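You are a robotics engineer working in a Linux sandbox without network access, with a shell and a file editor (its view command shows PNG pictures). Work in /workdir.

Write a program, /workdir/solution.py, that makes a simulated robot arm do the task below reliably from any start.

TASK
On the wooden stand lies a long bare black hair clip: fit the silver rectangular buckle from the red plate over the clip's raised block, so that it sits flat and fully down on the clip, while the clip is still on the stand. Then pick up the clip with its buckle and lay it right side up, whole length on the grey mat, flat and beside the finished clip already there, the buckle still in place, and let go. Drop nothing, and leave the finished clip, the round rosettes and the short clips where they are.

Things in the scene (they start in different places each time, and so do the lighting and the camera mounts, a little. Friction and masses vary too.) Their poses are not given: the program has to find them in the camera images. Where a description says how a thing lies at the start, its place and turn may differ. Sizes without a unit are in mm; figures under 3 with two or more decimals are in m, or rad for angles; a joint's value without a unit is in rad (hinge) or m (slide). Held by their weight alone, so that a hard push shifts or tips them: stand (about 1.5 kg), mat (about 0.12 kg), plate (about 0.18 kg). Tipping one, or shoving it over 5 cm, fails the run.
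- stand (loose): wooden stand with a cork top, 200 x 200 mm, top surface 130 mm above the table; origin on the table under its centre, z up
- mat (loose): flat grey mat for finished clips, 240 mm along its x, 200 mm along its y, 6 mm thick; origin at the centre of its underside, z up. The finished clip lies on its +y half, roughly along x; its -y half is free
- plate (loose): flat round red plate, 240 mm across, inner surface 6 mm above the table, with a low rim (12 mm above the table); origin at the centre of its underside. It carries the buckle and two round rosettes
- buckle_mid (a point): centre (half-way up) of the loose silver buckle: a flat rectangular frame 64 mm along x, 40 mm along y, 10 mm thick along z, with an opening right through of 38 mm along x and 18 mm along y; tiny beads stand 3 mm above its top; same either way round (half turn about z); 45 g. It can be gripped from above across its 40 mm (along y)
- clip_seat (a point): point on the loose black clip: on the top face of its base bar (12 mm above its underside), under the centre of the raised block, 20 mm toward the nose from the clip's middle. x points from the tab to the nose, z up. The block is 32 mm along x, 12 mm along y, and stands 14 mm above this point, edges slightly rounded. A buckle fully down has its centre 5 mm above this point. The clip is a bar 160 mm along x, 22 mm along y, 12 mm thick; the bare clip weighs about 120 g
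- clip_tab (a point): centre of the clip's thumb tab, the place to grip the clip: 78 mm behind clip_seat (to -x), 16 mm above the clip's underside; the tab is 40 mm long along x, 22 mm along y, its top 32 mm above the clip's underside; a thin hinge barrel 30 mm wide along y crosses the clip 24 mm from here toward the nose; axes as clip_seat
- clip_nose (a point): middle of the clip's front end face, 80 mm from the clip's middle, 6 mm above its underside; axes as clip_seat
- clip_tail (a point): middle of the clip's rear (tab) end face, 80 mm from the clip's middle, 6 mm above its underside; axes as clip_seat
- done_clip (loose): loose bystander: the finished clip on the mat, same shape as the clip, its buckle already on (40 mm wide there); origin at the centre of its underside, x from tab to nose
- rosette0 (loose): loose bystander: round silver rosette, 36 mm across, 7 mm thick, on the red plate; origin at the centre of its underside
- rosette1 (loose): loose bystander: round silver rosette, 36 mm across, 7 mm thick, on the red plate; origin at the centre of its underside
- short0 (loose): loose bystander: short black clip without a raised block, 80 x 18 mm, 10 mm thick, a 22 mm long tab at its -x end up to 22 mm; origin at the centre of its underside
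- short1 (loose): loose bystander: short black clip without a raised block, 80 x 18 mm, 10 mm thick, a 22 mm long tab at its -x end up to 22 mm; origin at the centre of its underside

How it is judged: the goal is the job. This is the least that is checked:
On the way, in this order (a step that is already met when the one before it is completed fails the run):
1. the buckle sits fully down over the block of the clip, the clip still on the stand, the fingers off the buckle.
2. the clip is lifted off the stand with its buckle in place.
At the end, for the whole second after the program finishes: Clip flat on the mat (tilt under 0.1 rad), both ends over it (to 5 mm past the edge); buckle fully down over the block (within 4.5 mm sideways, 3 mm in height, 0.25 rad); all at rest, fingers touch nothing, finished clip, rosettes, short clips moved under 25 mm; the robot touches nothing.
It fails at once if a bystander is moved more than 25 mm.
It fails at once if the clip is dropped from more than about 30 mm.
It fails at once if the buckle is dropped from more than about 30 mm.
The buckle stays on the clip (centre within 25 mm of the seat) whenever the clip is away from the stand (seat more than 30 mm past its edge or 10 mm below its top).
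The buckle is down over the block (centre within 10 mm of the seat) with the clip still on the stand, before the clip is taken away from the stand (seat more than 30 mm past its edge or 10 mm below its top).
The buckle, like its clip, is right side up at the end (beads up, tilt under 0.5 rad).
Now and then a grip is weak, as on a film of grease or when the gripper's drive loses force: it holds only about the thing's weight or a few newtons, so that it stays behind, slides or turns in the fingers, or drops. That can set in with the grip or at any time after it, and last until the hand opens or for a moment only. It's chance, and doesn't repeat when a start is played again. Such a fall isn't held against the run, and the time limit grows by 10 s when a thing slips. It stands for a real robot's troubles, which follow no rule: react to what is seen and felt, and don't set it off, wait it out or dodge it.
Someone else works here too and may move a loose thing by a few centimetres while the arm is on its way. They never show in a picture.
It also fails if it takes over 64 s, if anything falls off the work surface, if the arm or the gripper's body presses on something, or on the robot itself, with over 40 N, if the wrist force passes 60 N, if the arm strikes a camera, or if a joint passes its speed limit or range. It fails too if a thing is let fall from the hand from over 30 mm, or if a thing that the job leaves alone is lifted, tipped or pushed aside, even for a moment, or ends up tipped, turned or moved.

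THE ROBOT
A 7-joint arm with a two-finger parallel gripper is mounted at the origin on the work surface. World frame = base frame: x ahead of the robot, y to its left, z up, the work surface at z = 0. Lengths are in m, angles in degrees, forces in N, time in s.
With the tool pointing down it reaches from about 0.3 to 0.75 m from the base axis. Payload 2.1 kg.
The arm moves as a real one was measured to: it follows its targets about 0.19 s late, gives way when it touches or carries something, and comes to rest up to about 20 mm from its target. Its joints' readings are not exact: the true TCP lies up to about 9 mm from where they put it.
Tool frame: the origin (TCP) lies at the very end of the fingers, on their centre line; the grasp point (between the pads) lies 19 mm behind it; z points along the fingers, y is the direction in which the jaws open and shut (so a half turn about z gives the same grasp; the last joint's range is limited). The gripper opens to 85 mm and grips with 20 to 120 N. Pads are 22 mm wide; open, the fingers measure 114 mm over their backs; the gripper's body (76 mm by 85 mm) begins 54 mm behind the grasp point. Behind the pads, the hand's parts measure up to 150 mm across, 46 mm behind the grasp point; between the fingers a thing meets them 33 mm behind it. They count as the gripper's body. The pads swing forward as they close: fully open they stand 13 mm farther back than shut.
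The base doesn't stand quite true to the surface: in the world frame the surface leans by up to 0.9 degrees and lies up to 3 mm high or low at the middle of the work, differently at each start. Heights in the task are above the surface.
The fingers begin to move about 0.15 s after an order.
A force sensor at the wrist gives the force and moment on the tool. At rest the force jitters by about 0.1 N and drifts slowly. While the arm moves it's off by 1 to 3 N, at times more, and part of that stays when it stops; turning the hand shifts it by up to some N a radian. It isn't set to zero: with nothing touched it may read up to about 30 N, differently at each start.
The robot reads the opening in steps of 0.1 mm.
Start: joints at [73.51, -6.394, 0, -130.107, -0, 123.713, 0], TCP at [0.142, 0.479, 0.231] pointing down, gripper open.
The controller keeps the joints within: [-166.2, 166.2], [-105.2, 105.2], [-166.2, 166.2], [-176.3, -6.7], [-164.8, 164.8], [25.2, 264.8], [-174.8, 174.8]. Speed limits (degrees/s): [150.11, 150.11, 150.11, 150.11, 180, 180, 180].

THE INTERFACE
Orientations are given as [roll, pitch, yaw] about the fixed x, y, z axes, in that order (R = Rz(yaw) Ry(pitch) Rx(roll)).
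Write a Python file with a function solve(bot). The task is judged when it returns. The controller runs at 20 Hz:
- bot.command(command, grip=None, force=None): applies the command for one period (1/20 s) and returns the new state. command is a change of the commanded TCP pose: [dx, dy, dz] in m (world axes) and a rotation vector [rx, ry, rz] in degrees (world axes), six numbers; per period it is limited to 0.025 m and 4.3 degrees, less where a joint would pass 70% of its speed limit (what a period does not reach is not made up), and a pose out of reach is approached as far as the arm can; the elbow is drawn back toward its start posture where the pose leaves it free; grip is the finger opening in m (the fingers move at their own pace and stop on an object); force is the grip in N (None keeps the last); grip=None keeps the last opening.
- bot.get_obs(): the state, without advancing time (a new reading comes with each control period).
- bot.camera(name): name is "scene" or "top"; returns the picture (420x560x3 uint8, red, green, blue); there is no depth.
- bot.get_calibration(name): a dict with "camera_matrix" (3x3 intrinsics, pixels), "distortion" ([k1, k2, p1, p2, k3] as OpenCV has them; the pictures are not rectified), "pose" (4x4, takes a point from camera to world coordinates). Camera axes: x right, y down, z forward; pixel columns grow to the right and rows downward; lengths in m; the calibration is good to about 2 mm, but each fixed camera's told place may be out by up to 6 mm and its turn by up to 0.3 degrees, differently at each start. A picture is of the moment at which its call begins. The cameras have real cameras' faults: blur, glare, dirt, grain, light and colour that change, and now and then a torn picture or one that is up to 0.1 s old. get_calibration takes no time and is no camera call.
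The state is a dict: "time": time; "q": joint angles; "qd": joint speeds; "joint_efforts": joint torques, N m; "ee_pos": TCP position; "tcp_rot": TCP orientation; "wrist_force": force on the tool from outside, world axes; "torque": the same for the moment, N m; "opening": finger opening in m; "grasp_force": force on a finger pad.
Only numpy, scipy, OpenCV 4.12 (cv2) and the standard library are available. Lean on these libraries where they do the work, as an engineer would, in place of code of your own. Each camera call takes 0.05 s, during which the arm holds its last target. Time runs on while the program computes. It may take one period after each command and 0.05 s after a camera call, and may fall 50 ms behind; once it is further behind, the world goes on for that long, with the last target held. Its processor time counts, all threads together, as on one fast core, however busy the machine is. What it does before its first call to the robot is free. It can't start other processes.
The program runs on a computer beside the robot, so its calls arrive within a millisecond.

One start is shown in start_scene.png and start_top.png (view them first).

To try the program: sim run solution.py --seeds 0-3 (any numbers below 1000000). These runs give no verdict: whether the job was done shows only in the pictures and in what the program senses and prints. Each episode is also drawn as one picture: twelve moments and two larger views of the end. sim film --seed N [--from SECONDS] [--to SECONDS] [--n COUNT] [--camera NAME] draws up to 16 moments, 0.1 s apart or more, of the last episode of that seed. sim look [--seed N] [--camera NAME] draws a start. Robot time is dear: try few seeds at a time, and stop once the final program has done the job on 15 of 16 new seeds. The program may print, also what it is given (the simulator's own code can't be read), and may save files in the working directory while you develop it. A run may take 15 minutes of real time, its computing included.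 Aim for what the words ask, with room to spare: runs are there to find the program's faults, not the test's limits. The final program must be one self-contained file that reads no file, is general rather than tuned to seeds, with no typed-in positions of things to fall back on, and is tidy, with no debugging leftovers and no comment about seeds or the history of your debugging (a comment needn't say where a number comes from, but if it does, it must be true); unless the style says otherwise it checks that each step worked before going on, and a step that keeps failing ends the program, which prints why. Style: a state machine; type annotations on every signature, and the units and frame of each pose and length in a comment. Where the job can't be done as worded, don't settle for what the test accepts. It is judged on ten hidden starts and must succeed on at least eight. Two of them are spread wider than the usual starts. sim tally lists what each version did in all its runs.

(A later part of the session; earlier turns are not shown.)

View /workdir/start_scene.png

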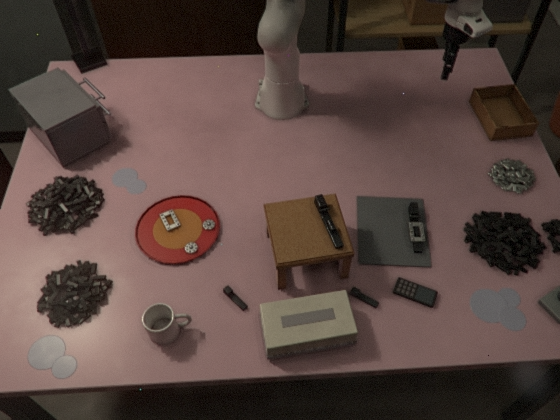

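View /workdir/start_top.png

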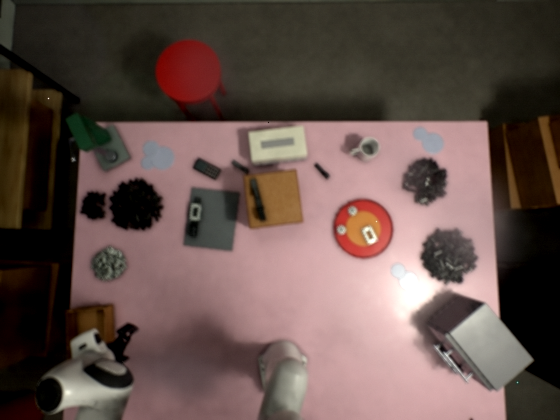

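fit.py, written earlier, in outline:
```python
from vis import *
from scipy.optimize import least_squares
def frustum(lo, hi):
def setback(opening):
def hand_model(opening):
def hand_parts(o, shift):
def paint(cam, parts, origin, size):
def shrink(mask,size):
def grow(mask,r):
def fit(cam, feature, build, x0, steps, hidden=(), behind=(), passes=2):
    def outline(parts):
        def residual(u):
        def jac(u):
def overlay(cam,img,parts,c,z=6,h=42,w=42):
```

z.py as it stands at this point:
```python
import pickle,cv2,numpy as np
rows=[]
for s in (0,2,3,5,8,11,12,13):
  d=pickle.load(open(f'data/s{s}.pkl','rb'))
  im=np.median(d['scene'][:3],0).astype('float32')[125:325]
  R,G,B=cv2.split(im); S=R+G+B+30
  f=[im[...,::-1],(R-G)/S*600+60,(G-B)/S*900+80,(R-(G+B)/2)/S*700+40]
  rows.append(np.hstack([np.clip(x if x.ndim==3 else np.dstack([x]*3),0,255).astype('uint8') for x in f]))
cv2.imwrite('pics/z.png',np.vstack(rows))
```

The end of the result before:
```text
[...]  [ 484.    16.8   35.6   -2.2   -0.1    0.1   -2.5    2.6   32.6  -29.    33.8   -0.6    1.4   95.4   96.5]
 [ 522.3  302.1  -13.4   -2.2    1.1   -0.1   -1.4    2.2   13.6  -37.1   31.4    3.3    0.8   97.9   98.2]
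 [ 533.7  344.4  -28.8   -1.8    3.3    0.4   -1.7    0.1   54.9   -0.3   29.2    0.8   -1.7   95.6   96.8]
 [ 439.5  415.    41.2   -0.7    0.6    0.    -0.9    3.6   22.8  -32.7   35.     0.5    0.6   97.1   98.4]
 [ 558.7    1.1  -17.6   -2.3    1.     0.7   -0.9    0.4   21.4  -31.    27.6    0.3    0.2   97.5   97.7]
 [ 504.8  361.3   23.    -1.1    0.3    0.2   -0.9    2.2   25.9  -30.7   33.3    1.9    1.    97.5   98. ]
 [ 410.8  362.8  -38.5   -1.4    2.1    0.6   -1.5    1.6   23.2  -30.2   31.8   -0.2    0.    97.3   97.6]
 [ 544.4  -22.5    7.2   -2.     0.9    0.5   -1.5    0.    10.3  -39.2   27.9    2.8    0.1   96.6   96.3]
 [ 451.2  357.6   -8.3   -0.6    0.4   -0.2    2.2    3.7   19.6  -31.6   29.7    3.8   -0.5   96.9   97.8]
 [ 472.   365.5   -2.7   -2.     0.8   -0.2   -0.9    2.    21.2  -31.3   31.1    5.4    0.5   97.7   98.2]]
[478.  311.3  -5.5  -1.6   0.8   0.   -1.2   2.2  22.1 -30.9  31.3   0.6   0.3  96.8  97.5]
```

```bash
cd /workdir; python3 - <<'E'
import pickle,numpy as np
np.set_printoptions(precision=3,suppress=True,linewidth=200)
d=pickle.load(open('data/e1.pkl','rb'))
for i,(tag,c,o) in enumerate(d['log']):
  if 14.6<o['time']<15.2 or 17.5<o['time']<17.7 or (o['time']>18.9 and i%8==0): print(f"{o['time']:.2f} {tag:9s}",o['wrist_force'],o['torque'])
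from fit import *
for s in range(14):
    d=pickle.load(open(f'data/s{s}.pkl','rb')); cam=Camera(d['scene_cal']); img=cam.develop(d['scene'][:3]); B=img[...,2].copy()
    p,_=find_plate(cam,img)
    b,sb=match(cam,B,.016,p,(.085,.085),.002,.046,buckle_shape,np.radians(np.arange(-90,90,7.5)))
    out=[]
    cv2.fillConvexPoly(B,np.int32(cam.project(place([box(-36,36,-24,24,0,0)],b)[0][:4])),30)
    for k in range(2):
        r,sr=match(cam,B,.013,p,(.095,.095),.002,.026,disc(.018,.007),[0.]); cv2.circle(B,np.int32(cam.project(r[:3])),9,30,-1)
        out+= [np.round(rz(-b[3])@(r[:3]-b[:3])*1e3)[:2],round(sr)]
    print(s,out)
E
```

```text
14.62 touch     [ 0.671 -5.868 -2.799] [ 0.011  0.011 -0.091]
14.67 touch     [ 0.738 -6.076 -2.666] [ 0.021  0.012 -0.095]
14.72 touch     [ 0.652 -6.168 -2.56 ] [ 0.007  0.009 -0.101]
14.77 touch     [ 0.725 -6.033 -2.904] [ 0.012  0.01  -0.101]
14.82 touch     [ 0.635 -6.23  -2.796] [-0.001  0.015 -0.106]
14.87 touch     [ 0.509 -6.078 -2.699] [ 0.015  0.02  -0.092]
14.92 touch     [-3.579 -5.748  8.182] [-0.316  1.057 -0.221]
14.97 pressed   [-0.839 -6.246  1.962] [-0.193  0.301 -0.124]
15.02 pressed_h [-0.986 -6.469  1.813] [-0.198  0.391 -0.145]
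15.07 pressed_h [-0.995 -6.134  1.579] [-0.143  0.396 -0.137]
15.12 pressed_h [-1.148 -6.196  1.414] [-0.154  0.422 -0.137]
15.17 pressed_h [-1.095 -6.246  1.322] [-0.156  0.416 -0.147]
17.52 close_h   [ 0.792 -7.131  0.321] [-0.36   0.023 -0.103]
17.57 close_h   [ 0.742 -7.133  0.432] [-0.333  0.011 -0.102]
17.62 close_h   [ 0.706 -7.046  0.323] [-0.328  0.017 -0.104]
17.67 close_h   [ 0.67  -7.046  0.353] [-0.329 -0.007 -0.103]
19.42 up        [ 0.738 -6.398 -3.425] [-0.021  0.041 -0.109]
19.82 up        [ 1.506 -6.595 -4.209] [-0.008  0.017 -0.089]
20.22 up        [ 0.193 -5.337 -2.007] [ 0.006  0.033 -0.094]
20.62 over      [ 0.145 -5.483 -3.334] [ 0.085  0.047 -0.099]
21.02 over      [ 1.142 -5.595 -3.101] [ 0.047 -0.022 -0.088]
21.42 over      [ 0.466 -6.073 -2.809] [-0.026  0.002 -0.092]
21.82 over      [ 0.221 -6.743 -2.717] [-0.064  0.017 -0.075]
22.22 over_h    [ 0.581 -6.067 -3.102] [ 0.014 -0.004 -0.077]
22.77 near      [ 0.417 -5.911 -2.798] [ 0.029  0.001 -0.092]
23.17 near      [ 0.988 -6.319 -3.444] [ 0.033 -0.029 -0.08 ]
23.57 near_h    [ 0.322 -5.793 -2.981] [ 0.049 -0.043 -0.066]
23.97 near_h    [ 0.673 -5.685 -3.086] [ 0.03  -0.019 -0.078]
0 [array([78., 74.]), 33, array([-17.,  71.]), 30]
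1 [array([ 37., 115.]), 40, array([103.,  44.]), 40]
2 [array([-44., 107.]), 42, array([ 40., 122.]), 42]
3 [array([66., 98.]), 37, array([-26.,  84.]), 36]
4 [array([112.,  21.]), 43, array([ 73., 102.]), 37]
5 [array([95., 28.]), 46, array([31., 87.]), 44]
6 [array([-23.,  77.]), 38, array([73., 86.]), 38]
7 [array([-16., 118.]), 35, array([-83.,  56.]), 32]
8 [array([-124.,  -42.]), 54, array([-92.,  46.]), 52]
9 [array([ 88., -97.]), 33, array([93., -8.]), 32]
10 [array([115., -21.]), 45, array([94., 73.]), 44]
11 [array([37., 99.]), 42, array([-45.,  68.]), 35]
12 [array([-70.,  98.]), 40, array([-120.,   28.]), 32]
13 [array([-91.,  17.]), 43, array([-52.,  92.]), 40]
```

```bash
cd /workdir; cat > solution.py <<'E'
"""Fit the silver buckle on the hair clip on the stand, then lay the clip on the mat.

Units and frames
    Lengths are in m and angles in rad, unless a comment says mm. Forces are in N, times in s.
    A pose is [x, y, z, roll, pitch, yaw], with R = Rz(yaw) Ry(pitch) Rx(roll).
    arm frame:  the world frame as the arm's readings give it.
    seen frame: the world frame as the scene camera gives it, with the table at z = 0.
                It differs from the arm frame by a shift that is measured at each work place:
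                in x and y from pictures of the hand, in z by touch.
    hand frame: origin at the TCP, y along the jaws' travel, z from the fingertips to the wrist.
    The frame of a thing has its origin at the centre of its underside, x along its length, z up.
"""
from __future__ import annotations

from collections import Counter, deque
from enum import Enum, auto
from typing import Any, Callable, Sequence

import cv2
import numpy as np
from scipy.optimize import least_squares
from scipy.spatial.transform import Rotation

Array = np.ndarray
Model = list[Array]  # layers, far to near; each is (solids, corners, 3), top face's corners last
Shape = Callable[[Array, Array], tuple[Array, Array]]  # plan x, y -> (on it, next to it)
X, Y, Z, ROLL, PITCH, YAW = range(6)

# Heights above the table, m.
PLATE_TOP = 0.006
MAT_TOP = 0.006
STAND_TOP = 0.130
TRAVEL_HEIGHT = 0.225  # of the TCP: clears the stand and the clip on it

# Places on the clip, clip frame, m.
SEAT = np.array([0.020, 0.0, 0.012])  # the origin of a buckle that is fully down
BLOCK_HEIGHT = 0.014  # above the seat
TAB_GRIP = np.array([-0.056, 0.0, 0.005])  # the TCP when the tab is gripped

# Widths across the jaws, m.
BUCKLE_WIDTH = 0.040
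TAB_WIDTH = 0.022
FINGER_THICKNESS = 0.0145
ROSETTE_RADIUS = 0.018

# The part of the table that the arm reaches ahead of itself: centre and half sizes, seen frame, m.
WORK_CENTRE = np.array([0.53, 0.0])
WORK_SPAN = np.array([0.23, 0.55])


class Failure(Exception):
    """The job can't go on; the message says why."""


# ---------------------------------------------------------------------------------- geometry

def make_pose(position: Sequence[float], yaw: float = 0.0, pitch: float = 0.0) -> Array:
    return np.array([*position[:3], 0.0, pitch, yaw], float)


def rotation(pose: Array) -> Rotation:
    return Rotation.from_euler("xyz", pose[3:])


def compose(frame: Array, local: Array) -> Array:
    """A pose that is given relative to `frame`, in the frame that `frame` is given in."""
    turn = rotation(frame)
    return np.r_[frame[:3] + turn.apply(local[:3]), (turn * rotation(local)).as_euler("xyz")]


def inverse(pose: Array) -> Array:
    back = rotation(pose).inv()
    return np.r_[-back.apply(pose[:3]), back.as_euler("xyz")]


def raised(pose: Array, height: float) -> Array:
    """The pose `height` m higher."""
    return pose + make_pose((0.0, 0.0, height))


def wrap(angle: float, period: float) -> float:
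    """The equivalent of `angle` that is nearest to zero."""
    return (angle + period / 2) % period - period / 2


def distance(a: Array, b: Array) -> float:
    """Horizontal distance between two poses or points, m."""
    return float(np.hypot(*(a[:2] - b[:2])))


def outline(x0: float, x1: float, y0: float, y1: float, z: float) -> Array:
    """Corners (m) of a level rectangle given in mm."""
    return np.array([(x0, y0, z), (x1, y0, z), (x1, y1, z), (x0, y1, z)]) / 1000


def box(x0: float, x1: float, y0: float, y1: float, z0: float, z1: float,
        bevel: float = 0.0) -> Array:
    """Corners (m) of a box given in mm, its level edges bevelled."""
    inner = (x0 + bevel, x1 - bevel, y0 + bevel, y1 - bevel)
    return np.vstack([outline(*inner, z0), outline(x0, x1, y0, y1, z0 + bevel),
                      outline(x0, x1, y0, y1, z1 - bevel), outline(*inner, z1)])


def placed(model: Model, pose: Array) -> Model:
    turn = rotation(pose).as_matrix()
    return [layer @ turn.T + pose[:3] for layer in model]


# Each in its own frame, mm.
BUCKLE: Model = [np.array([box(-32, 32, 9, 20, 0, 10), box(-32, 32, -20, -9, 0, 10),
                           box(19, 32, -20, 20, 0, 10), box(-32, -19, -20, 20, 0, 10)])]
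CLIP: Model = [box(-80, 80, -11, 11, 0, 12, 1.5)[None],  # bar
               box(-78, -38, -11, 11, 10, 31.5, 2.5)[None],  # tab
               box(-38, -30, -15, 15, 15, 23, 2)[None],  # hinge barrel
               box(4, 36, -6, 6, 10.5, 26, 1.5)[None]]  # block


def pad_setback(opening: float) -> float:
    """How far (m) the fingertips stand behind the TCP: they swing on links about 57 mm long."""
    link, inset = 0.057, 0.0059
    return float(np.sqrt(link**2 - inset**2) - np.sqrt(link**2 - (opening / 2 - inset) ** 2))


def hand_models(opening: float) -> tuple[Model, Model, Model]:
    """Rough shapes of the +y finger, the -y finger and all that is above them, hand frame."""
    gap, tip = 500 * opening, 1000 * pad_setback(opening)  # mm
    finger = np.array([
        np.vstack([outline(-11, 11, gap, gap + 7, tip), outline(-11, 11, gap, gap + 8, tip + 38)]),
        np.vstack([outline(-7, 7, gap + 4, gap + 11, tip + 22),
                   outline(-13, 13, gap, gap + 24, tip + 50)])])
    knuckle = np.vstack([outline(-16, 16, gap, gap + 30, tip + 50),
                         outline(-18, 18, 10, 60 + 0.3 * gap, 105)])
    palm = np.vstack([outline(-18, 18, -30, 30, 75), outline(-38, 38, -43, 43, 125)])
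    mirror = np.array([1, -1, 1])
    wrist = box(-45, 45, -45, 45, 160, 320)
    wrist_knob = placed([box(0, 90, -28, 28, 172, 215)], make_pose((0, 0, 0), -np.pi / 4))[0]
    body = [np.array([knuckle, knuckle * mirror, palm]), np.array([wrist, wrist_knob])]
    return [finger], [finger * mirror], body


# ------------------------------------------------------------------------------------ vision

def rectangle(x: Array, y: Array, length: float, width: float) -> Array:
    return (np.abs(x) <= length / 2) & (np.abs(y) <= width / 2)


def slab_shape(length: float, width: float, margin: float) -> Shape:
    """A rectangle against a strip around it; sizes in m."""
    def shape(x: Array, y: Array) -> tuple[Array, Array]:
        inside = rectangle(x, y, length, width)
        return inside, rectangle(x, y, length + 2 * margin, width + 2 * margin) & ~inside
    return shape


def ring_shape(inner: float, outer: float, margin: float) -> Shape:
    """A ring against a strip around it; radii and margin in m."""
    def shape(x: Array, y: Array) -> tuple[Array, Array]:
        radius = np.hypot(x, y)
        return (radius >= inner) & (radius <= outer), (radius > outer) & (radius <= outer + margin)
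    return shape


def buckle_shape(x: Array, y: Array) -> tuple[Array, Array]:
    frame = rectangle(x, y, 0.064, 0.040) & ~rectangle(x, y, 0.038, 0.018)
    return frame, rectangle(x, y, 0.076, 0.052) & ~frame


def angles(centre: float, half_range_deg: float, step_deg: float) -> Array:
    return centre + np.radians(np.arange(-half_range_deg, half_range_deg, step_deg))


def grow(mask: Array, pixels: int) -> Array:
    disc = cv2.getStructuringElement(cv2.MORPH_ELLIPSE, (2 * pixels + 1,) * 2)
    return cv2.dilate(mask.astype(np.uint8), disc) > 0


class Window:
    """A part of the picture in which models are drawn to a fraction of a pixel."""

    OVERSAMPLE = 4

    def __init__(self, camera: Camera, models: Sequence[Model], margin: int) -> None:
        corners = camera.project(np.vstack([c.reshape(-1, 3) for model in models for c in model]))
        self.camera = camera
        self.origin = np.maximum(corners.min(0).astype(int) - margin, 0)  # pixels
        end = np.minimum(corners.max(0).astype(int) + margin + 2, camera.SIZE)
        if np.any(end <= self.origin):
            raise Failure("the work is out of the camera's view")
        self.size = tuple(int(n) for n in end - self.origin)
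        self.area = np.s_[self.origin[1]:end[1], self.origin[0]:end[0]]

    def labels(self, models: Sequence[Model]) -> Array:
        """Oversampled drawing: the sides of model k are 2k + 1, its tops 2k + 2, the rest 0."""
        canvas = np.zeros(np.multiply(self.size[::-1], self.OVERSAMPLE), np.uint8)
        for k, model in enumerate(models):
            for layer in model:
                fine = (self.camera.project(layer) - self.origin + 0.5) * self.OVERSAMPLE - 0.5
                solids = np.rint(16 * fine).astype(np.int32)
                for solid in solids:
                    cv2.fillConvexPoly(canvas, cv2.convexHull(solid), 2 * k + 1, shift=4)
                for solid in solids:
                    cv2.fillConvexPoly(canvas, solid[-4:], 2 * k + 2, shift=4)
        return canvas

    def coverage(self, labels: Array, label: int) -> Array:
        """The share (0 to 255) of each pixel that has this label."""
        return cv2.resize(cv2.compare(labels, label, cv2.CMP_EQ), self.size,
                          interpolation=cv2.INTER_AREA)

    def mask(self, models: Sequence[Model]) -> Array:
        return self.coverage(self.labels(models), 0) < 128


class Camera:
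    """The scene camera. Points and poses are in the seen frame."""

    SIZE = (560, 420)  # pixels

    def __init__(self, calibration: dict[str, Any]) -> None:
        matrix = np.array(calibration["camera_matrix"], float)
        to_world = np.array(calibration["pose"], float)
        self.position = to_world[:3, 3]
        self.projection = matrix @ np.linalg.inv(to_world)[:3]
        self.maps = cv2.initUndistortRectifyMap(
            matrix, np.array(calibration["distortion"], float), None, matrix, self.SIZE,
            cv2.CV_32FC1)

    def develop(self, a: Array, b: Array, c: Array) -> Array:
        """The undistorted median of three frames, which leaves out a torn or stale one."""
        median = np.maximum(np.minimum(a, b), np.minimum(np.maximum(a, b), c))
        return cv2.remap(median, *self.maps, cv2.INTER_CUBIC).astype(np.float32)

    def project(self, points: Array) -> Array:
        rays = points @ self.projection[:, :3].T + self.projection[:, 3]
        return rays[..., :2] / rays[..., 2:]

    def point_at(self, pixel: Array, height: float) -> Array:
        """The point at `height` that is seen at `pixel`."""
        ray = np.linalg.solve(self.projection[:, :3], [*pixel, 1.0])
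        return self.position + ray * (height - self.position[Z]) / ray[Z]

    def plan_view(self, feature: Array, corner: Array, height: float, size: Array,
                  cell: float) -> Array:
        """The level plane at `height` from above: rows along x, columns along y, `cell` m each."""
        to_world = np.array([[0, cell, corner[X]], [cell, 0, corner[Y]], [0, 0, height], [0, 0, 1]])
        return cv2.warpPerspective(
            feature, self.projection @ to_world, (int(size[Y] / cell), int(size[X] / cell)),
            flags=cv2.INTER_LINEAR | cv2.WARP_INVERSE_MAP, borderMode=cv2.BORDER_REPLICATE)


class Picture:
    """One look at the scene, and what can be found in it. Poses are in the seen frame."""

    def __init__(self, camera: Camera, image: Array) -> None:
        self.camera = camera
        self.red, self.green, self.blue = red, green, blue = cv2.split(image)
        self.total = red + green + blue + 30
        self.silver = blue - np.clip(red - green, 0, 50)
        # Linear in the colours, so that a veil of glare adds to a thing and its ground alike.
        self.buckle_colours = cv2.merge([blue, 0.5 * (red - blue)])
        self.clip_colours = cv2.merge([0.5 * green, red - blue])

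    def match(self, feature: Array, shape: Shape, radius: float, height: float, centre: Array,
              span: Array | float, cell: float, yaws: Sequence[float] = (0.0,),
              hidden: Sequence[Model] = ()) -> tuple[Array, float]:
        """Coarse search of a level plane for a flat shape; returns its pose and its contrast.

        The shape lies within `radius` of its origin, which is sought within `span` of `centre`,
        in steps of `cell` (all in m). What `hidden` covers counts neither for nor against it.
        """
        half = int(np.ceil(radius / cell))
        reach = np.broadcast_to(span, 2) + half * cell
        frame = (centre[:2] - reach, height, 2 * reach + cell, cell)
        view = self.camera.plan_view(feature, *frame)
        if hidden:
            window, covered = Window(self.camera, hidden, 3), np.zeros_like(feature)
            covered[window.area] = grow(window.mask(hidden), 2)
            blind = self.camera.plan_view(covered, *frame) > 0.5
            view[blind] = np.percentile(view, (10, 90)).mean()
        x, y = np.mgrid[-half:half + 1, -half:half + 1] * cell
        results = []
        for yaw in yaws:
            on, beside = shape(np.cos(yaw) * x + np.sin(yaw) * y, np.cos(yaw) * y - np.sin(yaw) * x)
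            kernel = (on / on.sum() - beside / beside.sum()).astype(np.float32)
            _, contrast, _, spot = cv2.minMaxLoc(cv2.matchTemplate(view, kernel, cv2.TM_CCORR))
            place = frame[0] + cell * (np.array(spot[::-1]) + half)
            results.append((make_pose((*place, height), yaw), contrast))
        return max(results, key=lambda result: result[1])

    def snap(self, feature: Array, model: Model, pose: Array, hidden: Sequence[Model]) -> Array:
        """The level shift (m) that lays a model, and what hides it, on the feature's high ground."""
        pixels = 9
        models = [placed(model, pose)]
        window = Window(self.camera, models, 3)
        visible = ~window.mask(hidden)
        on = window.mask(models) & visible
        beside = grow(on, 2) & ~on & visible
        kernel = (on / max(on.sum(), 1) - beside / max(beside.sum(), 1)).astype(np.float32)
        area = cv2.getRectSubPix(feature, tuple(n + 2 * pixels for n in window.size),
                                 tuple(window.origin + (np.array(window.size) - 1) / 2))
        spot = cv2.minMaxLoc(cv2.matchTemplate(area, kernel, cv2.TM_CCORR))[3]
        pixel = self.camera.project(pose[:3]) + spot - pixels
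        return make_pose(self.camera.point_at(pixel, pose[Z]) - pose[:3])

    def fit(self, colours: Array, build: Callable[[Array], list[Model]], start: Array,
            free: Sequence[int], hidden: Sequence[Model] = (),
            behind: Sequence[Model] = ()) -> tuple[Array, float]:
        """Refine the `free` coordinates of a pose until its models, drawn, look like the picture.

        The tops and sides of each model take the colours that suit best, and the ground is filled
        in from around them. Returns the pose and the share of the contrast that it explains.
        """
        window = Window(self.camera, build(start), 9)
        seen = np.atleast_3d(colours[window.area])
        blind = grow(window.mask(hidden), 1)
        steps = np.diag([0.001, 0.001, 0.001, 0.03, 0.03, 0.02])[list(free)]  # m and rad
        middle = np.full(len(free), 5.0)  # sets the solver's first stride to a few steps

        def spread(values: Array) -> Array:
            return np.atleast_3d(cv2.GaussianBlur(values, (0, 0), 2.0)
                                 + 1e-3 * cv2.GaussianBlur(values, (0, 0), 8.0))

        def residual(trial: Array) -> Array:
            models = [*behind, *build(pose + (trial - middle) @ steps)]
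            labels = window.labels(models)
            cover = np.stack([cv2.GaussianBlur(window.coverage(labels, k + 1), (5, 5), 0.7)[band]
                              for k in range(2 * len(models))], axis=1) / 255
            rest = contrast + cover.sum(1, keepdims=True) * ground
            return (rest - cover @ np.linalg.lstsq(cover, rest, rcond=1e-3)[0]).ravel()

        def jacobian(trial: Array) -> Array:
            return np.stack([residual(trial + step) - residual(trial - step)
                             for step in np.eye(len(free))], axis=1) / 2

        pose = start
        for _ in range(2):
            shape = window.mask(build(pose))
            if (shape & ~blind).sum() < 20:
                return start, 0.0
            band = grow(shape, 4) & ~blind
            bare = (~grow(shape | window.mask(behind) | blind, 2)).astype(np.float32)
            ground = (spread(seen * bare[..., None]) / (spread(bare) + 1e-12))[band]
            contrast = seen[band] - ground
            best = least_squares(residual, middle, jacobian, loss="soft_l1", f_scale=10,
                                 max_nfev=5, xtol=0.01)
            pose = pose + (best.x - middle) @ steps
        return pose, float(1 - np.mean(best.fun**2) / np.mean(contrast**2))

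    def find_plate(self, hidden: Sequence[Model] = ()) -> Array:
        redness = np.clip((self.red - self.green) / (self.total + 60), 0, 0.3)
        pose, contrast = self.match(redness, ring_shape(0.070, 0.120, 0.020), 0.14, PLATE_TOP,
                                    WORK_CENTRE, WORK_SPAN, 0.005, hidden=hidden)
        if contrast < 0.04:
            raise Failure("the red plate is not to be seen")
        return pose

    def find_stand(self, hidden: Sequence[Model] = ()) -> Array:
        """The pose of the stand's top."""
        yellowness = np.clip(cv2.blur((self.green - self.blue) / self.total, (3, 3)), 0, 0.09)
        pose, contrast = self.match(yellowness, slab_shape(0.2, 0.2, 0.018), 0.168, STAND_TOP,
                                    WORK_CENTRE, WORK_SPAN, 0.006, angles(0, 45, 6), hidden)
        if contrast < 0.015:
            raise Failure("the stand is not to be seen")
        return pose

    def find_mat(self, near: Array | None = None, hidden: Sequence[Model] = ()) -> Array:
        """The pose of the mat's top, either way round; `near` is where it was last seen."""
        total = cv2.blur(self.total, (3, 3))
        redness = cv2.blur(self.red - self.green, (3, 3)) / total
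        coarse = cv2.resize(cv2.merge([1000 * redness, total / 3, total / 3]), None, fx=0.125,
                            fy=0.125, interpolation=cv2.INTER_AREA)
        table = cv2.resize(cv2.medianBlur(np.clip(coarse, 0, 255).astype(np.uint8), 19),
                           self.camera.SIZE).astype(np.float32)
        lightness = total / (3 * table[..., 1] + 1)
        grey = (np.clip((table[..., 0] / 1000 - redness) / 0.04, 0, 1)
                * np.clip((lightness - 0.25) / 0.15, 0, 1) * np.clip((1.35 - lightness) / 0.3, 0, 1))
        shape = slab_shape(0.24, 0.2, 0.015)
        if near is None:
            near, _ = self.match(grey, shape, 0.18, MAT_TOP, WORK_CENTRE, WORK_SPAN, 0.008,
                                 angles(0, 90, 7.5), hidden)
        pose, contrast = self.match(grey, shape, 0.18, MAT_TOP, near, 0.08, 0.004,
                                    angles(near[YAW], 16, 2), hidden)
        if contrast < 0.2:
            raise Failure("the grey mat is not to be seen")
        return pose

    def find_finished_clip(self, mat: Array) -> Array:
        """The pose of the finished clip, either way round, from its dark ends."""
        def shape(x: Array, y: Array) -> tuple[Array, Array]:
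            on, beside = slab_shape(0.16, 0.026, 0.016)(x, y)
            return on & (np.abs(x) > 0.03), beside & (np.abs(x) > 0.03)

        pose, _ = self.match(-np.log(self.total), shape, 0.1, MAT_TOP + 0.014, mat, (0.05, 0.09),
                             0.004, angles(mat[YAW], 20, 5))
        return raised(pose, -0.014)

    def find_buckle(self, surface: Array, span: Array | float,
                    hidden: Sequence[Model] = ()) -> tuple[Array, float]:
        """The buckle lying within `span` m of the point `surface`, and the quality of the fit."""
        top, _ = self.match(self.silver, buckle_shape, 0.046, surface[Z] + 0.010, surface, span,
                            0.002, angles(0, 90, 7.5), hidden)
        return self.fit(self.buckle_colours, lambda pose: [placed(BUCKLE, pose)],
                        raised(top, -0.010), (X, Y, YAW), hidden)

    def find_rosettes(self, plate: Array, buckle: Array) -> list[Array]:
        """The centres of the two rosettes' tops."""
        feature, found = self.blue.copy(), []
        known = compose(buckle, make_pose((0, 0, 0.010)))
        cover = placed([outline(-36, 36, -24, 24, 0)], known)[0]
        for _ in range(2):
            cv2.fillConvexPoly(feature, self.camera.project(cover).astype(np.int32), 30)
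            top, _ = self.match(feature, ring_shape(0, ROSETTE_RADIUS, 0.007), 0.026,
                                PLATE_TOP + 0.007, plate, 0.095, 0.002)
            cover = outline(-22, 22, -22, 22, 0) + top[:3]
            found.append(top[:3])
        return found

    def find_bare_clip(self, stand: Array, hidden: Sequence[Model] = ()) -> tuple[Array, float]:
        """The clip on the stand, and the quality of the fit."""
        bar, _ = self.match(self.blue - self.red - 0.3 * self.green,
                            slab_shape(0.165, 0.026, 0.010), 0.096, STAND_TOP + 0.014, stand,
                            0.075, 0.003, angles(0, 90, 5), hidden)
        ways = [self.fit(self.clip_colours, lambda pose: [placed(CLIP, pose)],
                         make_pose((bar[X], bar[Y], STAND_TOP), bar[YAW] + turn), (X, Y, YAW), hidden)
                for turn in (0.0, np.pi)]
        return max(ways, key=lambda way: way[1])


# --------------------------------------------------------------------------------------- arm

class Arm:
    """Moves the hand frame. Poses are in the arm frame.

    Friction stops the arm some millimetres off its target, so the error in the readings is
    summed into a trim that is added to the target.
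    """

    PERIOD = 0.05  # s
    LAG = 4  # periods
    SPEED, TURN_RATE, ACCELERATION = 0.40, 1.25, 1.2  # peak m/s, rad/s, m/s^2
    CONTACT = 2.5  # N
    TRIM_ALL, TRIM_LEVEL, TRIM_NONE = np.ones(6), np.array([1, 1, 0, 1, 1, 1]), np.zeros(6)

    def __init__(self, bot: Any) -> None:
        self.bot = bot
        self.state = bot.get_obs()
        self.target = self.pose
        self.sent = self.pose
        self.trim = np.zeros(6)
        self.recent = deque([self.pose] * self.LAG, maxlen=self.LAG)
        self.grip, self.grip_force = self.opening, 40.0

    @property
    def pose(self) -> Array:
        roll, pitch, yaw = np.radians(self.state["tcp_rot"])
        return np.r_[self.state["ee_pos"], wrap(roll - np.pi, 2 * np.pi), pitch, yaw]

    @property
    def opening(self) -> float:
        return float(self.state["opening"])

    @property
    def lift(self) -> float:
        """The upward force on the hand, with the sensor's unknown offset, N."""
        return float(self.state["wrist_force"][Z])

    def step(self, target: Array, trimmed: Array) -> None:
        """Command one period; `trimmed` is 1 for each coordinate whose trim may change."""
        due = self.recent[0]
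        if np.linalg.norm(target[:3] - due[:3]) < 0.02 and abs(target[YAW] - due[YAW]) < 0.05:
            limit = np.array([0.003] * 3 + [0.01] * 3)  # m and rad
            self.trim += 0.16 * trimmed * np.clip(due - self.pose, -limit, limit)
            self.trim = np.clip(self.trim, -10 * limit, 10 * limit)
        self.target = target.copy()
        self.recent.append(self.target)
        change = target + self.trim - self.sent
        change /= max(1.0, np.linalg.norm(change[:3]) / 0.024, np.linalg.norm(change[3:]) / 0.072)
        turn = (rotation(self.sent + change) * rotation(self.sent).inv()).as_rotvec(degrees=True)
        self.sent = self.sent + change
        self.state = self.bot.command([*change[:3], *turn], grip=self.grip, force=self.grip_force)

    def hold(self, duration: float) -> None:
        for _ in range(round(duration / self.PERIOD)):
            self.step(self.target, self.TRIM_NONE)

    def move(self, *waypoints: Array, proceed: Callable[[], bool] = lambda: True) -> bool:
        """Go by the waypoints with the corners rounded; False if `proceed` broke it off."""
        origin, legs, end, last = self.target, [], 0.0, 0.0
        for leg in np.diff([origin, *waypoints], axis=0):
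            length = np.linalg.norm(leg[:3])
            duration = max(1.5 * length / self.SPEED, np.sqrt(6 * length / self.ACCELERATION),
                           1.5 * np.linalg.norm(leg[3:]) / self.TURN_RATE, self.PERIOD)
            start = end - 0.3 * min(duration, last)
            legs.append((leg, start, duration))
            end, last = start + duration, duration
        for time in np.arange(1, np.ceil(end / self.PERIOD) + 1) * self.PERIOD:
            target = origin.copy()
            for leg, start, duration in legs:
                share = np.clip((time - start) / duration, 0, 1)
                target += leg * share**2 * (3 - 2 * share)
            self.step(target, self.TRIM_ALL)
            if not proceed():
                return False
        return True

    def settle(self, tolerance: float = 0.01, timeout: float = 1.0) -> None:
        """Wait until the hand is still and within `tolerance` m of its target."""
        for _ in range(round(timeout / self.PERIOD)):
            before = self.pose[:3]
            self.step(self.target, self.TRIM_ALL)
            if (np.linalg.norm(self.pose[:3] - before) < 0.0003
                    and np.linalg.norm(self.pose[:3] - self.target[:3]) < tolerance):
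                return

    def descend(self, floor: float, speed: float, fed: Callable[[], bool] = lambda: True) -> bool:
        """Go down at `speed` m/s until something is touched (True) or the TCP is at `floor`.

        The target waits, for a second in all at most, whenever `fed` is False.
        """
        forces, patience = deque([self.lift], maxlen=12), round(1.0 / self.PERIOD)
        while self.pose[Z] > floor:
            wait = patience > 0 and not fed()
            patience -= wait
            self.step(raised(self.target, 0.0 if wait else -speed * self.PERIOD), self.TRIM_LEVEL)
            unloaded = np.median(forces)
            stalled = self.pose[Z] - self.target[Z] > 0.008 + speed * 0.3
            if self.lift - unloaded > self.CONTACT or stalled:
                self.hold(0.15)
                if self.lift - unloaded > 0.6 * self.CONTACT or self.pose[Z] - self.target[Z] > 0.008:
                    self.target[Z] = self.pose[Z]
                    self.recent.extend([self.target] * self.LAG)
                    return True
            forces.append(self.lift)
        return False

    def set_grip(self, opening: float, force: float) -> None:
        """Move the fingers, and wait until they have stopped."""
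        self.grip, self.grip_force = opening, force
        self.hold(0.25)
        for _ in range(30):
            before = self.opening
            self.hold(self.PERIOD)
            if abs(self.opening - before) < 0.0003:
                return

    def frames(self) -> list[Array]:
        """Three frames of the scene camera."""
        frames = [self.bot.camera("scene") for _ in range(3)]
        self.state = self.bot.get_obs()
        self.recent.extend([self.target] * self.LAG)
        return frames


# --------------------------------------------------------------------------------------- job

class State(Enum):
    SURVEY = auto()
    PICK_BUCKLE = auto()
    FIND_BUCKLE = auto()
    VIEW_CLIP = auto()
    TOUCH_BLOCK = auto()
    FIT_BUCKLE = auto()
    CHECK_SEAT = auto()
    PICK_CLIP = auto()
    CARRY_CLIP = auto()
    LAY_CLIP = auto()
    CHECK_RESULT = auto()
    DONE = auto()


class Job:
    """The state machine: each state does one step, checks it, and names the next state.

    Poses are in the seen frame unless a comment says otherwise.
    """

    MAX_TRIES = {State.FIT_BUCKLE: 8}
    DEFAULT_TRIES = 4
    GOOD_FIT = 0.6  # share of the contrast that a model must explain
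    # Aims of successive tries at fitting the buckle, clip frame, m.
    SEARCH = [(0, 0), (0, 0), (-0.003, 0), (0.003, 0), (0, 0.003), (0, -0.003), (-0.006, 0),
              (0.006, 0)]

    def __init__(self, bot: Any) -> None:
        self.camera = Camera(bot.get_calibration("scene"))
        self.arm = Arm(bot)
        self.tries: Counter[State] = Counter()
        self.shift = np.zeros(6)  # a pose in the seen frame less the same pose in the arm frame
        self.held = np.zeros(6)  # pose of the thing in the fingers, hand frame
        self.finished = np.zeros(6)  # pose of the finished clip, frame of the mat
        self.plate, self.stand, self.mat, self.buckle, self.clip = np.zeros((5, 6))
        self.rosettes: list[Array] = []

    def run(self) -> None:
        state = State.SURVEY
        while state is not State.DONE:
            self.tries[state] += 1
            if self.tries[state] > self.MAX_TRIES.get(state, self.DEFAULT_TRIES):
                raise Failure(f"step {state.name} keeps failing")
            state = getattr(self, state.name.lower())()

    # ---- helpers

    def report(self, trouble: str) -> None:
        print(f"{self.arm.state['time']:.1f} s: {trouble}")

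    @property
    def hand(self) -> Array:
        return self.arm.pose + self.shift

    def look(self) -> Picture:
        return Picture(self.camera, self.camera.develop(*self.arm.frames()))

    def hand_in_view(self) -> list[Model]:
        """The finger farther from the camera, the nearer one, and the rest of the hand."""
        plus, minus, body = (placed(m, self.hand) for m in hand_models(self.arm.opening))
        plus_is_near = rotation(self.hand).inv().apply(self.camera.position - self.hand[:3])[Y] > 0
        return [minus, plus, body] if plus_is_near else [plus, minus, body]

    def holds(self, width: float) -> bool:
        return abs(self.arm.opening - width) < 0.009

    def go(self, *goals: Array, proceed: Callable[[], bool] = lambda: True) -> bool:
        return self.arm.move(*(goal - self.shift for goal in goals), proceed=proceed)

    def travel(self, goal: Array, proceed: Callable[[], bool] = lambda: True) -> bool:
        """Take the hand up, across and down to `goal`."""
        here = self.arm.target + self.shift
        up = raised(here, max(TRAVEL_HEIGHT - here[Z], 0.0))
        across = raised(goal, max(TRAVEL_HEIGHT - goal[Z], 0.0))
        return self.go(up, across, goal, proceed=proceed)

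    def hand_for(self, pose: Array) -> Array:
        """The pose of the hand that puts the held thing at `pose`."""
        return compose(pose, inverse(self.held))

    def vantage(self, thing: Array) -> Array:
        """A pose of the hand above and behind a thing, from which it hides none of it."""
        away = thing[:2] - self.camera.position[:2]
        place = thing[:2] + 0.045 * away / np.linalg.norm(away)
        return make_pose((*place, max(thing[Z] + 0.135, TRAVEL_HEIGHT)), wrap(thing[YAW], np.pi))

    def seat(self, along: float = 0.0, across: float = 0.0, above: float = 0.0) -> Array:
        """The pose of a seated buckle, turned as the hand takes it, plus offsets (clip frame, m)."""
        place = compose(self.clip, make_pose(SEAT + (along, across, above)))
        return make_pose(place, wrap(self.clip[YAW], np.pi))

    def register_fingers(self, picture: Picture) -> None:
        """Correct the shift by where the dark, empty fingers are seen."""
        plus, minus, _ = hand_models(self.arm.opening)
        jump = picture.snap(-picture.red, plus + minus, self.hand, self.hand_in_view()[2:])
        body = placed(hand_models(self.arm.opening)[2], self.hand + jump)
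        seen, quality = picture.fit(picture.red, lambda pose: [placed(plus + minus, pose)],
                                    self.hand + jump, (X, Y), [body])
        if quality > self.GOOD_FIT:
            self.shift += seen - self.hand
        else:
            self.report("the fingers are not clear in the picture")

    def register_buckle(self, picture: Picture, height: float | None = None) -> bool:
        """Correct the shift and the grip by where the held buckle is seen; False if it isn't.

        `height` is that of the buckle's underside, where a touch has shown it.
        """
        if height is not None:
            self.shift[Z] += height - compose(self.hand, self.held)[Z]
        before = self.shift.copy()
        expected = compose(self.hand, self.held)
        self.shift += picture.snap(picture.silver, BUCKLE, expected, self.hand_in_view()[1:])
        expected = compose(self.hand, self.held)
        far, near, body = self.hand_in_view()
        seen, quality = picture.fit(picture.buckle_colours, lambda pose: [placed(BUCKLE, pose)],
                                    expected, (X, Y, PITCH), [near, body],
                                    [placed(CLIP, self.clip), far])
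        if quality < self.GOOD_FIT:
            self.shift = before
            return False
        if abs(seen[PITCH] - expected[PITCH]) > 0.15:
            self.report("the buckle has turned in the fingers")
            self.held[PITCH] += seen[PITCH] - expected[PITCH]
        self.shift[:2] += seen[:2] - expected[:2]
        return True

    def clip_has_moved(self, picture: Picture) -> bool:
        """Whether what the hand and the buckle leave visible of the clip is out of its place."""
        hidden = [*self.hand_in_view(), placed(BUCKLE, compose(self.hand, self.held))]
        seen, quality = picture.fit(picture.clip_colours, lambda pose: [placed(CLIP, pose)],
                                    self.clip, (X, Y), hidden)
        return quality < self.GOOD_FIT or distance(seen, self.clip) > 0.005

    def buckle_opening(self) -> float:
        """The opening (m) that leaves as much room to the rosettes as to the buckle."""
        opening = 0.068
        for rosette in self.rosettes:
            x, y = np.abs(compose(inverse(self.buckle), make_pose(rosette))[:2])
            if x < ROSETTE_RADIUS + 0.022:
                opening = min(opening, BUCKLE_WIDTH / 2 + y - ROSETTE_RADIUS - FINGER_THICKNESS)
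        return max(opening, 0.050)

    def fit_assembly(self, picture: Picture, start: Array, free: Sequence[int],
                     hidden: Sequence[Model]) -> tuple[Array, float]:
        """The pose of the clip with its buckle on, and the quality of the fit."""
        def build(pose: Array) -> list[Model]:
            return [placed(CLIP, pose), placed(BUCKLE, compose(pose, make_pose(SEAT)))]
        return picture.fit(picture.buckle_colours, build, start, free, hidden)

    def buckle_is_seated(self, picture: Picture) -> bool:
        seen, quality = picture.fit(picture.buckle_colours, lambda pose: [placed(BUCKLE, pose)],
                                    self.seat(), (X, Y, YAW), self.hand_in_view(),
                                    [placed(CLIP, self.clip)])
        return quality > self.GOOD_FIT and distance(seen, self.seat()) < 0.007

    def resting_place(self) -> Array:
        """The pose for the clip on the mat: beside the finished one, the hand clear of the stand."""
        side = -np.sign(self.finished[Y])
        yaw = self.mat[YAW] + np.pi * round((self.clip[YAW] - self.mat[YAW]) / np.pi)
        for across in np.arange(0.040, 0.0, -0.005):  # m from the mat's middle
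            place = make_pose(compose(self.mat, make_pose((0, side * across, 0))), yaw)
            grip = compose(inverse(self.stand), compose(place, make_pose(TAB_GRIP)))
            room = np.linalg.norm(np.maximum(np.abs(grip[:2]) - 0.1, 0))
            if room > 0.095 or across + abs(self.finished[Y]) < 0.075:
                break
        return place

    # ---- states

    def survey(self) -> State:
        """Find everything while the arm is out of the way."""
        picture = self.look()
        self.plate, self.stand = picture.find_plate(), picture.find_stand()
        self.mat = picture.find_mat()
        self.finished = compose(inverse(self.mat), picture.find_finished_clip(self.mat))
        self.buckle, quality = picture.find_buckle(self.plate, 0.085)
        if quality < self.GOOD_FIT:
            self.report("no buckle seen on the plate")
            return State.SURVEY
        self.rosettes = picture.find_rosettes(self.plate, self.buckle)
        self.clip, _ = picture.find_bare_clip(self.stand)
        return State.PICK_BUCKLE

    def pick_buckle(self) -> State:
        """Line the fingers up by sight, feel for the surface, and grip."""
        def above(height: float) -> Array:
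            return make_pose(raised(self.buckle, height), yaw)

        yaw = wrap(self.buckle[YAW], np.pi)
        self.arm.grip = self.buckle_opening()
        self.travel(above(0.048))
        self.arm.settle()
        picture = self.look()
        self.register_fingers(picture)
        seen, quality = picture.find_buckle(self.buckle, 0.012, self.hand_in_view())
        if quality < self.GOOD_FIT or distance(seen, self.buckle) > 0.008:
            self.report("the buckle is no longer where it was")
            return State.FIND_BUCKLE
        self.buckle = seen
        yaw += wrap(seen[YAW] - yaw, np.pi)
        self.go(above(0.020))
        self.arm.settle(0.003, 0.5)
        setback = pad_setback(self.arm.opening)
        if not self.arm.descend(self.buckle[Z] - setback - 0.022 - self.shift[Z], 0.016):
            self.report("no surface under the buckle")
            return State.FIND_BUCKLE
        self.shift[Z] = self.buckle[Z] - setback - self.arm.pose[Z]
        self.register_fingers(self.look())
        self.arm.step(raised(self.arm.target, setback + 0.002), Arm.TRIM_NONE)
        self.arm.set_grip(0.0, 50.0)
        if not self.holds(BUCKLE_WIDTH):
            self.report("the fingers missed the buckle")
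            self.arm.set_grip(self.buckle_opening(), 40.0)
            return State.FIND_BUCKLE
        offset = compose(inverse(self.hand), self.buckle)
        self.held = make_pose((offset[X], 0.0, offset[Z]))
        return State.VIEW_CLIP

    def find_buckle(self) -> State:
        """Look for the buckle again after it was moved, missed or lost."""
        self.arm.grip = 0.068
        self.travel(self.vantage(self.hand * (1, 1, 0, 0, 0, 1)))
        self.arm.settle()
        picture, hidden = self.look(), self.hand_in_view()
        self.plate = picture.find_plate(hidden)
        self.buckle, quality = picture.find_buckle(self.plate, 0.095, hidden)
        if quality < self.GOOD_FIT:
            return State.FIND_BUCKLE
        self.rosettes = picture.find_rosettes(self.plate, self.buckle)
        return State.PICK_BUCKLE

    def view_clip(self) -> State:
        """Carry the buckle to the stand, and measure the clip while nothing hides it."""
        if not self.travel(self.vantage(self.clip), lambda: self.holds(BUCKLE_WIDTH)):
            self.report("the buckle slipped out")
            return State.FIND_BUCKLE
        self.arm.hold(0.2)
        picture = self.look()
        hidden = [*self.hand_in_view(), placed(BUCKLE, compose(self.hand, self.held))]
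        self.stand = picture.find_stand(hidden)
        clip, quality = picture.find_bare_clip(self.stand, hidden)
        if quality < self.GOOD_FIT:
            self.report("no clip seen on the stand")
            return State.VIEW_CLIP
        self.clip = clip
        return State.TOUCH_BLOCK

    def touch_block(self) -> State:
        """Rest one side of the buckle on the block: one camera can't tell height from range."""
        across = 0.012  # m, clip frame
        self.go(self.hand_for(self.seat(0, across, BLOCK_HEIGHT + 0.024)))
        self.arm.settle()
        picture = self.look()
        if not self.holds(BUCKLE_WIDTH):
            self.report("the buckle slipped out")
            return State.FIND_BUCKLE
        if not self.register_buckle(picture):
            self.report("the held buckle is not clear in the picture")
        if self.clip_has_moved(picture):
            self.report("the clip is no longer where it was")
            return State.VIEW_CLIP
        on_block = self.seat(0, across, BLOCK_HEIGHT)
        self.go(self.hand_for(raised(on_block, 0.014)))
        if not self.arm.descend(self.hand_for(on_block)[Z] - 0.022 - self.shift[Z], 0.015):
            self.report("the block was not felt")
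            return State.VIEW_CLIP
        if not self.register_buckle(self.look(), on_block[Z]):
            self.report("the held buckle is not clear in the picture")
            return State.VIEW_CLIP
        return State.FIT_BUCKLE

    def fit_buckle(self) -> State:
        """Lower the buckle over the block, and let go if it went all the way down."""
        along, across = self.SEARCH[self.tries[State.FIT_BUCKLE] - 1]
        self.go(raised(self.arm.target + self.shift, 0.012),
                self.hand_for(self.seat(along, across, BLOCK_HEIGHT + 0.012)))
        self.arm.settle(0.003, 0.4)
        goal = self.hand_for(self.seat(along, across))

        def lined_up() -> bool:
            entering = 0.0 < self.hand[Z] - goal[Z] - BLOCK_HEIGHT < 0.007
            return not entering or distance(self.hand, goal) < 0.001

        touched = self.arm.descend(goal[Z] - 0.008 - self.shift[Z], 0.015, lined_up)
        if not self.holds(BUCKLE_WIDTH):
            return State.CHECK_SEAT
        if touched and self.hand[Z] - goal[Z] > 0.005:
            self.report("the buckle caught on the block")
            picture = self.look()
            if not self.register_buckle(picture) or self.clip_has_moved(picture):
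                return State.VIEW_CLIP
            return State.FIT_BUCKLE
        self.arm.set_grip(0.058, 40.0)
        return State.CHECK_SEAT

    def check_seat(self) -> State:
        """Go above the tab, and see from there that the buckle is down."""
        self.arm.grip = 0.058
        tab = make_pose(compose(self.clip, make_pose(TAB_GRIP)), wrap(self.clip[YAW], np.pi))
        here = self.arm.target + self.shift
        self.go(raised(here, tab[Z] + 0.052 - here[Z]), raised(tab, 0.052))
        self.arm.settle()
        if not self.buckle_is_seated(self.look()):
            self.report("the buckle is not on its seat")
            return State.FIND_BUCKLE
        return State.PICK_CLIP

    def pick_clip(self) -> State:
        """Grip the tab, lift, and see that the clip has come along."""
        tab = make_pose(compose(self.clip, make_pose(TAB_GRIP)), wrap(self.clip[YAW], np.pi))
        self.go(raised(tab, 0.030))
        self.arm.descend(tab[Z] + 0.005 - self.shift[Z], 0.035)
        self.arm.target[Z] = tab[Z] - self.shift[Z]
        self.arm.settle(0.002, 0.4)
        self.arm.set_grip(0.0, 100.0)
        offset = compose(inverse(self.hand), self.clip)
        self.held = offset * (1, 0, 1, 0, 1, 0) + make_pose((0, 0, 0), np.pi * round(offset[YAW] / np.pi))
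        self.go(raised(self.arm.target + self.shift, 0.035))
        self.arm.settle()
        picture = self.look()
        seen, quality = self.fit_assembly(picture, compose(self.hand, self.held), (X, Y, PITCH), self.hand_in_view())
        return State.CARRY_CLIP

    def carry_clip(self) -> State:
        self.travel(self.hand_for(raised(self.resting_place(), 0.17)))
        self.arm.hold(0.2)
        picture = self.look()
        hidden = [*self.hand_in_view(), placed(CLIP, compose(self.hand, self.held))]
        self.mat = picture.find_mat(self.mat, hidden)
        return State.LAY_CLIP

    def lay_clip(self) -> State:
        self.go(self.hand_for(raised(self.resting_place(), 0.030)))
        self.arm.settle()
        picture = self.look()
        seen, quality = self.fit_assembly(picture, compose(self.hand, self.held), (X, Y, PITCH), self.hand_in_view())
        self.clip = self.resting_place()
        self.go(self.hand_for(raised(self.clip, 0.018)))
        self.arm.descend(self.hand_for(self.clip)[Z] - 0.022 - self.shift[Z], 0.016)
        self.arm.set_grip(0.045, 40.0)
        return State.CHECK_RESULT

    def check_result(self) -> State:
        self.go(raised(self.arm.target + self.shift, 0.12))
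        self.arm.settle()
        picture = self.look()
        seen, quality = self.fit_assembly(picture, self.clip, (X, Y, YAW), self.hand_in_view())
        return State.DONE


def solve(bot: Any) -> None:
    cv2.setNumThreads(1)
    try:
        Job(bot).run()
    except Failure as failure:
        print(f"Stopped: {failure}")
    else:
        print("Done: the clip lies on the mat with its buckle on.")
E
cat > harness.py <<'E'

# ---------------- dev harness
import pickle, time as _t, os as _os, traceback as _tb
_L={'steps':[],'looks':[],'fits':[],'ev':[]}
_fit=Picture.fit
def _f(self,colours,build,start,free,hidden=(),behind=()):
    r=_fit(self,colours,build,start,free,hidden,behind)
    import sys
    _L['fits'].append(dict(look=len(_L['looks'])-1,who=sys._getframe(1).f_code.co_name,start=start,pose=r[0],q=r[1],models=build(r[0]),hidden=hidden))
    return r
Picture.fit=_f
_step=Arm.step
def _s(self,target,trimmed):
    _step(self,target,trimmed); _L['steps'].append((self.target.copy(),self.pose,self.trim.copy(),self.state))
Arm.step=_s
_fr=Arm.frames
def _g(self):
    f=_fr(self); _L['looks'].append((f,self.state,_J[0].shift.copy())); return f
Arm.frames=_g
_J=[]
_init=Job.__init__
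def _i(self,bot):
    _init(self,bot); _J.append(self)
Job.__init__=_i
def _wrap(n):
    fn=getattr(Job,n)
    def w(self):
        _L['ev'].append((n,self.arm.state['time'],self.shift.copy(),self.held.copy(),self.clip.copy(),self.arm.pose,self.mat.copy())); return fn(self)
    setattr(Job,n,w)
for _st in State:
    if _st is not State.DONE: _wrap(_st.name.lower())
_solve=solve
def solve(bot):
    _L['cal']=bot.get_calibration('scene')
    try: _solve(bot)
    except Exception: print(_tb.format_exc()); 
    finally:
        try: _L['end']=[bot.camera('scene') for _ in range(3)]
        except BaseException: pass
        f='data/r%d_%d.pkl'%(_t.time()*1000,_os.getpid()); pickle.dump(_L,open(f,'wb'))
        print(' '.join(f"{e[0]}@{e[1]:.1f}" for e in _L['ev'])); print(f)
E
cat > run.sh <<'E'
cat solution.py harness.py $2 > dev.py; sim run dev.py --seeds $1 > log; python3 - <<'P'
import re,os
t=open('log').read()
for blk in re.split(r'(?m)^(?=seed \d+:)',t):
    m=re.match(r'seed (\d+):',blk); f=re.search(r'data/r\d+_\d+.pkl',blk)
    if m and f: os.rename(f[0],f'data/run{m[1]}.pkl')
print(re.sub(r'\s+data/r\d+_\d+.pkl','',t))
P
E
cat > show.py <<'E'
import sys,pickle
from solution import *
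np.set_printoptions(precision=1,suppress=True,linewidth=200)
U=np.array([1e3]*3+[57.3]*3)
rows=[]
for s in sys.argv[1:]:
  L=pickle.load(open(f'data/run{s}.pkl','rb')); cam=Camera(L['cal']); T=[]
  print('seed',s)
  for e in L['ev']: print(f'  {e[0]:13s}{e[1]:5.1f} shift',(e[2]*U)[:3],'held',e[3]*U)
  for f in L['fits']:
    fr,st,sh=L['looks'][f['look']]
    print(f"  {st['time']:5.1f} {f['who']:18s} q={f['q']:.2f}",f['pose']*U,(f['pose']-f['start'])*U)
    if f['look']==0 or (f['who']=='find_bare_clip' and abs(f['pose'][5])>1.6): continue
    img=cam.develop(*fr); x,y=np.int32(cam.project(f['pose'][:3]+[0,0,.01])); h=36;z=4
    o=cv2.resize((255*(np.clip(cv2.getRectSubPix(img,(2*h,2*h),(x-.5,y-.5))[...,::-1],0,255)/255)**.7).astype('uint8'),None,fx=z,fy=z,interpolation=cv2.INTER_CUBIC)
    w=Window(cam,f['models'],1); w.origin=np.array([x-h,y-h]); w.size=(2*h,2*h)
    for ms,c in ((f['hidden'],(255,0,0)),(f['models'],(0,255,0))):
      lab=w.labels(ms); lab=(lab+1)//2 if c[1] else lab>0
      e=(lab!=np.roll(lab,1,0))|(lab!=np.roll(lab,1,1)); o[e]=o[e]*.55+np.array(c)*.45
    cv2.putText(o,f"{s} {st['time']:.1f} {f['who'][:16]} {f['q']:.2f}",(2,14),0,.45,(255,255,255)); T.append(o)
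  while len(T)%6: T.append(np.zeros((288,288,3),'uint8'))
  rows+=[np.hstack(T[i:i+6]) for i in range(0,len(T),6)]
cv2.imwrite('pics/z.png',np.vstack(rows))
E
cat > t5.py <<'E'
from solution import *
import pickle,time,glob
np.set_printoptions(precision=1,suppress=True,linewidth=200); U=np.array([1e3]*3+[57.3]*3); cv2.setNumThreads(1)
for s in range(14):
  d=pickle.load(open(f'data/s{s}.pkl','rb')); cam=Camera(d['scene_cal']); t=time.time(); p=Picture(cam,cam.develop(*d['scene'][:3]))
  log=[];m0=p.match; f0=p.fit
  p.match=lambda *a,**k:(r:=m0(*a,**k),log.append(round(r[1],2)))[0]
  p.fit=lambda *a,**k:(r:=f0(*a,**k),log.append('q%.3f'%r[1]))[0]
  pl=p.find_plate(); st=p.find_stand(); m=p.find_mat(); f=p.find_finished_clip(m); b,_=p.find_buckle(pl,.085); c,_=p.find_bare_clip(st)
  print(s,round(time.time()-t,2),(m*U)[[0,1,5]],(compose(inverse(m),f)*U)[[0,1,5]],(c*U)[[0,1,5]],*log)
E
OMP_NUM_THREADS=1 python3 t5.py
```

```text
0 0.16 [576. 354.  -2.] [ 7.8 62.3  5. ] [ 455.9 -265.8  -25.3] 0.15 0.05 0.91 0.9 0.51 62.45 q0.923 26.38 q0.933 q0.689
1 0.2 [ 456. -382.    4.] [ 2.3 62.   0. ] [447.1 321.2  24.7] 0.17 0.05 0.7 0.74 0.52 53.56 q0.912 26.72 q0.957 q0.867
2 0.24 [ 452.  -358.    -5.5] [-14.6  89.   15. ] [ 542.6 -106.6   36.3] 0.14 0.06 0.69 0.7 0.61 64.88 q0.922 40.75 q0.886 q0.858
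3 0.25 [592.  334.   -5.5] [20.3 60.2  5. ] [ 402.4 -348.4  -17.9] 0.17 0.06 0.83 0.89 0.55 50.29 q0.905 34.6 q0.926 q0.886
4 0.28 [ 496.  -294.    -5.5] [19.9 64.2  0. ] [482.8  16.6  35.8] 0.16 0.06 0.75 0.77 0.54 37.89 q0.911 35.08 q0.940 q0.874
5 0.23 [508.   54.   -7.5] [ 9.2 67.8  0. ] [521.3 302.7 -13.5] 0.16 0.05 0.83 0.85 0.76 73.88 q0.895 39.36 q0.968 q0.947
6 0.25 [608.  26.   0.] [10. 62.  0.] [532.7 345.5 -28.8] 0.17 0.04 0.84 0.84 0.44 52.11 q0.899 40.11 q0.968 q0.949
7 0.25 [ 616.  -254.     5.5] [-26.4  80.9  15. ] [438.7 415.6  41.2] 0.16 0.05 0.8 0.84 0.52 47.67 q0.891 25.06 q0.964 q0.856
8 0.22 [420. 278.   0.] [-18.  82.  10.] [558.2   1.9 -17.2] 0.17 0.07 0.8 0.83 0.51 65.76 q0.913 51.29 q0.972 q0.938
9 0.24 [ 484.  -218.     7.5] [23.  67.6  5. ] [503.7 361.4  23. ] 0.16 0.04 0.78 0.8 0.76 43.32 q0.898 39.63 q0.954 q0.849
10 0.26 [ 508.  -350.     5.5] [19.9 60.4  0. ] [410.3 363.9 -38.4] 0.17 0.05 0.8 0.81 0.6 55.95 q0.936 36.22 q0.967 q0.925
11 0.25 [476.  242.   -5.5] [-17.8  80.7  15. ] [544.1 -22.    7.6] 0.17 0.06 0.85 0.86 0.46 47.63 q0.882 35.06 q0.963 q0.936
12 0.26 [ 580.  -270.    -7.5] [ 7.7 79.7 10. ] [450.5 358.   -8.3] 0.1 0.06 0.87 0.87 0.37 38.16 q0.918 42.16 q0.963 q0.933
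13 0.24 [ 480.  -394.    -7.5] [-0.3 78.6 15. ] [471.3 365.9  -2.8] 0.18 0.06 0.73 0.76 0.49 66.32 q0.919 40.5 q0.973 q0.929
```

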